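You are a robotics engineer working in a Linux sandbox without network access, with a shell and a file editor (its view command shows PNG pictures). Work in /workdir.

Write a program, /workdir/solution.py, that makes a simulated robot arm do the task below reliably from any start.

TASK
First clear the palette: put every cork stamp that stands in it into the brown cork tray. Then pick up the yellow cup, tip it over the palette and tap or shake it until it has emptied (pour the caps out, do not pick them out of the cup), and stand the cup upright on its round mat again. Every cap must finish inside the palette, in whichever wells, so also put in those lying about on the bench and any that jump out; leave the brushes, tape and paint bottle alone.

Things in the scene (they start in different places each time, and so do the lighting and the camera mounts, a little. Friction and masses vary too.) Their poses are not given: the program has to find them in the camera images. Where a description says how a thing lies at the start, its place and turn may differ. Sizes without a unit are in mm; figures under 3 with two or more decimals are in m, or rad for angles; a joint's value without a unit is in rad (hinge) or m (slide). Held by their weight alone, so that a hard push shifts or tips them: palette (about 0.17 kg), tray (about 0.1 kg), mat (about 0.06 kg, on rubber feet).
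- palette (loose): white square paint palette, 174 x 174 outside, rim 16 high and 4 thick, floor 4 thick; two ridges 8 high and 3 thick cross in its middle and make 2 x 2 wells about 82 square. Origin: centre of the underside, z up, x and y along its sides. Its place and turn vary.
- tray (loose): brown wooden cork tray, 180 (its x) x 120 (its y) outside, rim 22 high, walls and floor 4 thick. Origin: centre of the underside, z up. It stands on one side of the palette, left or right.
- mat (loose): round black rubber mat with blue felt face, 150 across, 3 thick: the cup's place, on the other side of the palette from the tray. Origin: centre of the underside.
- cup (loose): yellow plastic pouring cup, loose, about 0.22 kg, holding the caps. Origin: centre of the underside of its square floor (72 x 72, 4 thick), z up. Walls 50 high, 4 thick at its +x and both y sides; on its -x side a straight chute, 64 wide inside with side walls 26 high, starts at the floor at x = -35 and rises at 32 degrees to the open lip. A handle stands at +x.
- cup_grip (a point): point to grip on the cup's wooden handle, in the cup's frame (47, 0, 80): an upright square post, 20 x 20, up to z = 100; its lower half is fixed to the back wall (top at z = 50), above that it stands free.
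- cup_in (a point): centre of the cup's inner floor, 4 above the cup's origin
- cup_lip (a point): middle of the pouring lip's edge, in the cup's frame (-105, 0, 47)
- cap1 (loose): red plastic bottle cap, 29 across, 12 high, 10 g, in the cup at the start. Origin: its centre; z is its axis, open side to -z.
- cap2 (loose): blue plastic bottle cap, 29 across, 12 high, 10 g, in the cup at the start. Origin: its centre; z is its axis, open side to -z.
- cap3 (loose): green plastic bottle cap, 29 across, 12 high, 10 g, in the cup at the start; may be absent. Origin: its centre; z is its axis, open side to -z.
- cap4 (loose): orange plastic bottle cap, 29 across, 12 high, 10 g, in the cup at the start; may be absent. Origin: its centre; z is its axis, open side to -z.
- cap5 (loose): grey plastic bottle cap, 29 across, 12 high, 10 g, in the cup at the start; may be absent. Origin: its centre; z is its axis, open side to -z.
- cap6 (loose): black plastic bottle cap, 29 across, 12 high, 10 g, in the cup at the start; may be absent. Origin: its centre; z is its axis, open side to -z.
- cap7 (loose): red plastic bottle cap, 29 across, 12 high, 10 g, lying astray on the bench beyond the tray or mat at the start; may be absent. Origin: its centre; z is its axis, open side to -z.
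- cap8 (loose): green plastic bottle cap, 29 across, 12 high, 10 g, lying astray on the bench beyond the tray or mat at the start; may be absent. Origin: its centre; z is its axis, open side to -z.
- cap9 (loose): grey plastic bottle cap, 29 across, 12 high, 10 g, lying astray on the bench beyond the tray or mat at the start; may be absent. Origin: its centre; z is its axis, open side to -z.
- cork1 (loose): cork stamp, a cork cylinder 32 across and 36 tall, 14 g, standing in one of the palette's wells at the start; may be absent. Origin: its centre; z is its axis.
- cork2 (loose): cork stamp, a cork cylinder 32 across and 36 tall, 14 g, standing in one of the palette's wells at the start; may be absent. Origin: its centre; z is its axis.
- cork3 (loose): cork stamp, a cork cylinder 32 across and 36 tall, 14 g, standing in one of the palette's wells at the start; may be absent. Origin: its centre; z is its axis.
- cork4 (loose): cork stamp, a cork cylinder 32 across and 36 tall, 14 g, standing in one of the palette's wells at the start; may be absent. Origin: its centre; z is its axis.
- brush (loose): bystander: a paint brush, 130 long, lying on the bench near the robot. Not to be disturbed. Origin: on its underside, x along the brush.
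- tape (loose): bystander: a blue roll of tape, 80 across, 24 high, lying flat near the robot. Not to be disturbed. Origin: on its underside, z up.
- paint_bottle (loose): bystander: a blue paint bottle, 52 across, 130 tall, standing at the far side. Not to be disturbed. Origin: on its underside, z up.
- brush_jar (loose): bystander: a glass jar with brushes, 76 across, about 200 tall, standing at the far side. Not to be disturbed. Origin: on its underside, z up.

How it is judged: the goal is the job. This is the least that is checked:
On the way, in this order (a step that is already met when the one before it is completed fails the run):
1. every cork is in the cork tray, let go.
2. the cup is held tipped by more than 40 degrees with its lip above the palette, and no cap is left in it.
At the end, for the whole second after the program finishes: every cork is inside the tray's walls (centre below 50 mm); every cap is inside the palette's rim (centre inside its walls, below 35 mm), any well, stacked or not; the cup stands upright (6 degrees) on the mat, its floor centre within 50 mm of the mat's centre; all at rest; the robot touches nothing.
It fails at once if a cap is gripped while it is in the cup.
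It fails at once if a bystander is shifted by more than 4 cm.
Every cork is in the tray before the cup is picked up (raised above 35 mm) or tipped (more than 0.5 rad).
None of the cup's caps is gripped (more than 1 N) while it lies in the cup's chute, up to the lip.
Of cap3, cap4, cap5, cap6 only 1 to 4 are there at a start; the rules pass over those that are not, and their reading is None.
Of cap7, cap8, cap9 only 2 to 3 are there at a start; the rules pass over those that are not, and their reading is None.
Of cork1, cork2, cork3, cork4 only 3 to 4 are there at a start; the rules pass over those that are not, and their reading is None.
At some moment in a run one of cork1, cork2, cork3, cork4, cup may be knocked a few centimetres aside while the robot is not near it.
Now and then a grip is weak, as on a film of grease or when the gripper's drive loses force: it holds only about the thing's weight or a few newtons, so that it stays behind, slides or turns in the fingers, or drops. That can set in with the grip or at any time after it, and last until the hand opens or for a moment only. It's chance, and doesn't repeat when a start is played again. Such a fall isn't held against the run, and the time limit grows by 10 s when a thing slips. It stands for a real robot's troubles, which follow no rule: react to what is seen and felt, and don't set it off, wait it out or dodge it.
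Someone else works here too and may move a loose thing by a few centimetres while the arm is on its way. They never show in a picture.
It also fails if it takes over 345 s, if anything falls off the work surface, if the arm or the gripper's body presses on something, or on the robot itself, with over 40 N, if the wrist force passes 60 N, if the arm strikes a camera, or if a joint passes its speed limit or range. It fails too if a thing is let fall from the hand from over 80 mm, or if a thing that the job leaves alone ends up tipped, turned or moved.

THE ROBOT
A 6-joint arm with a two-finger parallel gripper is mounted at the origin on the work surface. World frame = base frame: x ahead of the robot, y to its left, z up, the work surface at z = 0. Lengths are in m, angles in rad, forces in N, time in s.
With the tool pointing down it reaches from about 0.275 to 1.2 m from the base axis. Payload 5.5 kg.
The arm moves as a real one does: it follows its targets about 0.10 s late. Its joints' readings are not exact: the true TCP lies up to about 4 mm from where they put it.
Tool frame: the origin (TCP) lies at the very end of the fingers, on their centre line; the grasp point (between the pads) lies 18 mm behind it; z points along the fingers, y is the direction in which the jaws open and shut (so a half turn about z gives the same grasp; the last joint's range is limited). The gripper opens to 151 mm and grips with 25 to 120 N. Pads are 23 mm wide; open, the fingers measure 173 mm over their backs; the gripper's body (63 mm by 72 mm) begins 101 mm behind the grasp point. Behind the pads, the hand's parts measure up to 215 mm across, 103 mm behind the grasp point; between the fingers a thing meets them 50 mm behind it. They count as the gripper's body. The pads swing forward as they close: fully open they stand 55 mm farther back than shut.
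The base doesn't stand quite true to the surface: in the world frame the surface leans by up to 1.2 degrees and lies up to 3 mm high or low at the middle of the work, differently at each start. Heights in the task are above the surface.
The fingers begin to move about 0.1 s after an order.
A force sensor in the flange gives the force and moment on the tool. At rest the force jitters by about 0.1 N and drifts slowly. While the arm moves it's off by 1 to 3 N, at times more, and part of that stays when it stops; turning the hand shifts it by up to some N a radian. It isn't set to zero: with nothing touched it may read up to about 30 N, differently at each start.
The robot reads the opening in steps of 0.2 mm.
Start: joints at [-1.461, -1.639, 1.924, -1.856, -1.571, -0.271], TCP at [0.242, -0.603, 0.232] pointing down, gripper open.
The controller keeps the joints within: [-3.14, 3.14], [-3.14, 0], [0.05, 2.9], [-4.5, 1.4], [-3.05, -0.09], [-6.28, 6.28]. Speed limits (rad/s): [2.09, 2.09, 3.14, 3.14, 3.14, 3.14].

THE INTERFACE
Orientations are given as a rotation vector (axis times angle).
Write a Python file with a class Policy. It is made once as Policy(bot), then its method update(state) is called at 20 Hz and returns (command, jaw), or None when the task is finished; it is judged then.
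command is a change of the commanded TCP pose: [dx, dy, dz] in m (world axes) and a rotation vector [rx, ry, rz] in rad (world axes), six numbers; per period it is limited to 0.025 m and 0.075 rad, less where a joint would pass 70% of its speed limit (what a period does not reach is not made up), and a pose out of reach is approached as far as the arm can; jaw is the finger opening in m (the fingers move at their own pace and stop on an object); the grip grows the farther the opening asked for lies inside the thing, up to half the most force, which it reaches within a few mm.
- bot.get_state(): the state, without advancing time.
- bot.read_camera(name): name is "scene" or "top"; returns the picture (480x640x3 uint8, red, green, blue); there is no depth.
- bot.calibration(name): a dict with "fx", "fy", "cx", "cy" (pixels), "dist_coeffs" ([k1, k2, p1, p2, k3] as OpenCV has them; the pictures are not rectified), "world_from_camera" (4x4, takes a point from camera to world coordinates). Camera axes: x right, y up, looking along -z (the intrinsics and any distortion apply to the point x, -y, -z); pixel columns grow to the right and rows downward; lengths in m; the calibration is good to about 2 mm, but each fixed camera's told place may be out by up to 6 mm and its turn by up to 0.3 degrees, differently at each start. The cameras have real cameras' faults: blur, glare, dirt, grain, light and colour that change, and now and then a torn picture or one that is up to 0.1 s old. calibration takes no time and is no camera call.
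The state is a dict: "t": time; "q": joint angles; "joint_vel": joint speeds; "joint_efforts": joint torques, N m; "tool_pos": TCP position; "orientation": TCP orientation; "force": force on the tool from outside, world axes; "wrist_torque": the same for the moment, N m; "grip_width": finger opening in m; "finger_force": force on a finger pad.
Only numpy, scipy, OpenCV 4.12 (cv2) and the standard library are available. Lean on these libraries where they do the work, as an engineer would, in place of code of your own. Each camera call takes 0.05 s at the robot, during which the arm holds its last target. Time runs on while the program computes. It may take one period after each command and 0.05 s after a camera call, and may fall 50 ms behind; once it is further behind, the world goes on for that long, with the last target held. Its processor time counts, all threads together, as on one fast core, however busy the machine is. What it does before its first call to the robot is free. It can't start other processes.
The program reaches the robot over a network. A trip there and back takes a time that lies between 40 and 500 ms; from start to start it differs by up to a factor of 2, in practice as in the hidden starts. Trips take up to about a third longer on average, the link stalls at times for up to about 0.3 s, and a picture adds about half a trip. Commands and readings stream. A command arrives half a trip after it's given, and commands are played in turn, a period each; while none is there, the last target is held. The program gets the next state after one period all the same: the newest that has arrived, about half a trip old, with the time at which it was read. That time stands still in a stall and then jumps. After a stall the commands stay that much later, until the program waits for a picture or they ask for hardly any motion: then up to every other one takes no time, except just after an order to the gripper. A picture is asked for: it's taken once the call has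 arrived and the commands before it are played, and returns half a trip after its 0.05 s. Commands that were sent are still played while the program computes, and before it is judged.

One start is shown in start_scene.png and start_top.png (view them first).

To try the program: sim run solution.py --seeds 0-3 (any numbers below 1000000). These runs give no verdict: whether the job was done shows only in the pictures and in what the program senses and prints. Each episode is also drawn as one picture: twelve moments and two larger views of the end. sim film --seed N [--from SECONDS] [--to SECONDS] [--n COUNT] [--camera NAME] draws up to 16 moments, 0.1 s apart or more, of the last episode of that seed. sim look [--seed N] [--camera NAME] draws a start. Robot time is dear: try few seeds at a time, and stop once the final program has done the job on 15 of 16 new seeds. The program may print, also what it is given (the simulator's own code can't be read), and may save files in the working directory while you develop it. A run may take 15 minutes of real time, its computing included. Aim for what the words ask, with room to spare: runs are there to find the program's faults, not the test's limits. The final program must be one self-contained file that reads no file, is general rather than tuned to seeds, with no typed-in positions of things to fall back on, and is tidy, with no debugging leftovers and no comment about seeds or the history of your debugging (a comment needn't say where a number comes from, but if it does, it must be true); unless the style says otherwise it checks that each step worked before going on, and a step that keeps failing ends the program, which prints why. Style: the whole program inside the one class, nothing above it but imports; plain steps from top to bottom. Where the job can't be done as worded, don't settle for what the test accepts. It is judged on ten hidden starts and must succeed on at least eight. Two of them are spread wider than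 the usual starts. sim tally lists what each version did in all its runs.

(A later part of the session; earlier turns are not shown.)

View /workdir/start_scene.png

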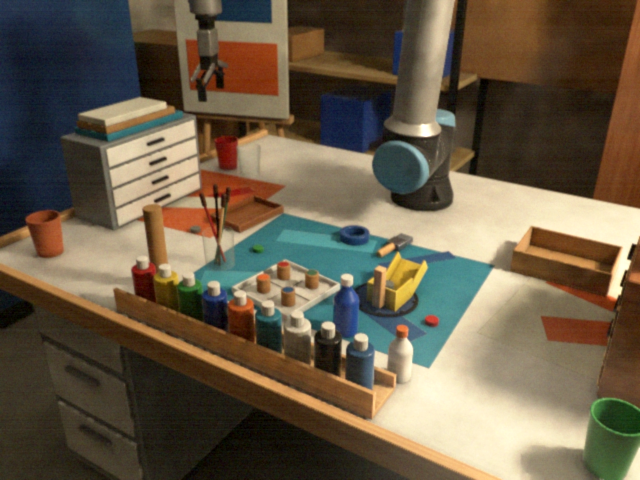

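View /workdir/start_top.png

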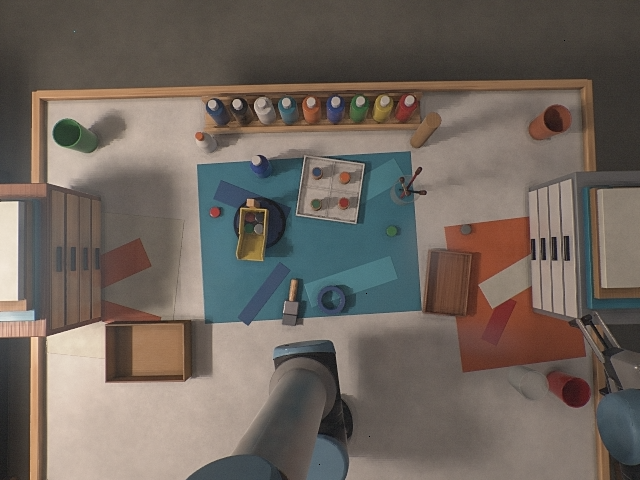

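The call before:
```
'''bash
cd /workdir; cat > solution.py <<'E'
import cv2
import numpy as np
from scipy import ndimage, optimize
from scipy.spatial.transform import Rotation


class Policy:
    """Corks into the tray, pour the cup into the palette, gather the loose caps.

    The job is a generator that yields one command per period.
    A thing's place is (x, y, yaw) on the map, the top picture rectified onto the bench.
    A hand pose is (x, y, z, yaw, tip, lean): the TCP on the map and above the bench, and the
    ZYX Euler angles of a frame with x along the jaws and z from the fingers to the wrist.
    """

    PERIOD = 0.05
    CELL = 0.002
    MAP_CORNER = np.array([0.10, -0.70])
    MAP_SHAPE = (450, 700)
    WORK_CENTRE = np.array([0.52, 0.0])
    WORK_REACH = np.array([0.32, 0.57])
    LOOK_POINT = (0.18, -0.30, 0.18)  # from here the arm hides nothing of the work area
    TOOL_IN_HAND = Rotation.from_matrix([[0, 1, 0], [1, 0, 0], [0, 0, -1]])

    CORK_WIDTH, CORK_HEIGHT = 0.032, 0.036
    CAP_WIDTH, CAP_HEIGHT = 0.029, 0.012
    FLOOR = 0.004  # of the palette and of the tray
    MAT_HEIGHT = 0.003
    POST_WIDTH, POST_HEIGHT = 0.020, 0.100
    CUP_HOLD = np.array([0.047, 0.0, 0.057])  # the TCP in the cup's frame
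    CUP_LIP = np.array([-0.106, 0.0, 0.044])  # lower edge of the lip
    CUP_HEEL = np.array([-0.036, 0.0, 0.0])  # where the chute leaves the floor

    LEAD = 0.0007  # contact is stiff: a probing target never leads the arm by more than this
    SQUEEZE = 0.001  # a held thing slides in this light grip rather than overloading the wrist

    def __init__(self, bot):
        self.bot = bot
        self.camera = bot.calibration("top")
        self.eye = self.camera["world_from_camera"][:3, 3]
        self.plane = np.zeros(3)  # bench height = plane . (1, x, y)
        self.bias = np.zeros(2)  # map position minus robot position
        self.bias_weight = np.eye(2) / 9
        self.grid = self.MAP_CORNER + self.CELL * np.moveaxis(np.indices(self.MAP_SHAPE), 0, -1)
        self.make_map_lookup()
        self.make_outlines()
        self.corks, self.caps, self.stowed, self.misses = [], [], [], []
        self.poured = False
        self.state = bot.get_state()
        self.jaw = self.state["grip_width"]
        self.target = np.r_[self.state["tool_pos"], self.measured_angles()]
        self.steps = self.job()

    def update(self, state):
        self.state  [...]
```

View /workdir/pics/a.png

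```text
0 3 2 False 1.0 lean [0.0, 0.0] pal [ 0.664  0.063 -0.249] pour 90 [ 1.901 -1.053 -0.678] 0.66 -0.003 [1.4 0.2 0.3 0.  0. ]
1 4 2 False 1.0 lean [0.0, 0.0] pal [0.458 0.073 0.221] pour 80 [ 2.352 -1.109 -0.816] 0.41 -0.008 [1.3 0.2 0.3 0.  0. ]
2 3 2 False 1.0 lean [0.0, -0.2] pal [ 0.498  0.015 -0.206] pour -115 [ 1.894 -1.043 -2.446] 0.67 0.005 [1.3 0.1 0.3 0.  0. ]
3 3 2 False 1.0 lean [0.0, 0.0] pal [ 0.54  -0.094  0.039] pour 60 [ 2.259 -1.159 -0.661] 0.47 -0.008 [1.3 0.1 0.3 0.1 0. ]
4 3 3 False 1.0 lean [0.0, 0.0, 0.0] pal [ 0.589  0.032 -0.216] pour -115 [ 1.703 -0.974 -2.451] 0.76 -0.008 [1.3 0.1 0.3 0.1 0. ]
5 4 3 False 1.0 lean [0.0, 0.0, -0.2] pal [ 0.653 -0.06  -0.114] pour 90 [ 1.788 -0.964 -0.81 ] 0.72 -0.008 [1.4 0.2 0.3 0.1 0. ]
6 3 3 False 1.0 lean [0.0, 0.0, -0.2] pal [ 0.556  0.048 -0.062] pour 75 [ 2.243 -1.164 -0.647] 0.48 -0.011 [1.3 0.1 0.3 0.1 0. ]
7 3 1 False 1.0 lean [0.0] pal [ 0.472  0.138 -0.134] pour 120 [ 1.991 -0.982 -1.049] 0.61 0.008 [1.4 0.1 0.3 0.  0. ]
8 3 4 False 1.0 lean [0.0, 0.0, 0.0, 0.4] pal [ 0.494 -0.064  0.14 ] pour 55 [ 2.404 -1.162 -0.68 ] 0.38 0.006 [1.3 0.1 0.3 0.1 0. ]
9 4 3 False 1.0 lean [0.0, 0.0, -0.2] pal [ 0.543 -0.079  0.136] pour 60 [ 2.276 -1.17  -0.645] 0.46 -0.009 [1.4 0.1 0.3 0.1 0. ]
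10 4 2 False 1.0 lean [0.0, 0.0] pal [ 0.47  -0.135 -0.181] pour 85 [ 2.019 -0.994 -1.028] 0.6 -0.008 [1.4 0.2 0.3 0.  0. ]
11 3 3 False 1.0 lean [0.2, 0.0, 0.0] pal [ 0.61  -0.02  -0.233] pour 110 [ 1.693 -0.879 -1.025] 0.76 -0.005 [1.4 0.2 0.3 0.1 0. ]
12 4 2 False 1.0 lean [0.0, 0.0] pal [ 0.587  0.128 -0.162] pour -105 [ 1.689 -0.974 -2.463] 0.76 -0.008 [1.3 0.1 0.3 0.  0. ]
13 3 3 False 1.0 lean [0.0, 0.0, 0.0] pal [ 0.581  0.036 -0.121] pour 115 [ 1.754 -0.9   -1.041] 0.73 -0.003 [1.4 0.1 0.2 0.1 0. ]
14 3 3 False 1.0 lean [0.0, 0.0, 0.0] pal [ 0.493 -0.063  0.182] pour -125 [ 1.886 -1.035 -2.434] 0.67 0.008 [1.4 0.1 0.3 0.1 0. ]
15 4 3 False 1.0 lean [0.0, 0.0, 0.0] pal [ 0.582  0.024 -0.228] pour 90 [ 2.004 -1.043 -0.796] 0.61 -0.008 [1.4 0.2 0.3 0.1 0. ]
[-0.879 -1.896  2.602 -2.612 -1.193 -0.815] (array([[-0.879, -1.898,  2.602, -2.611, -1.193, -0.879]]), array([0.239]))
```

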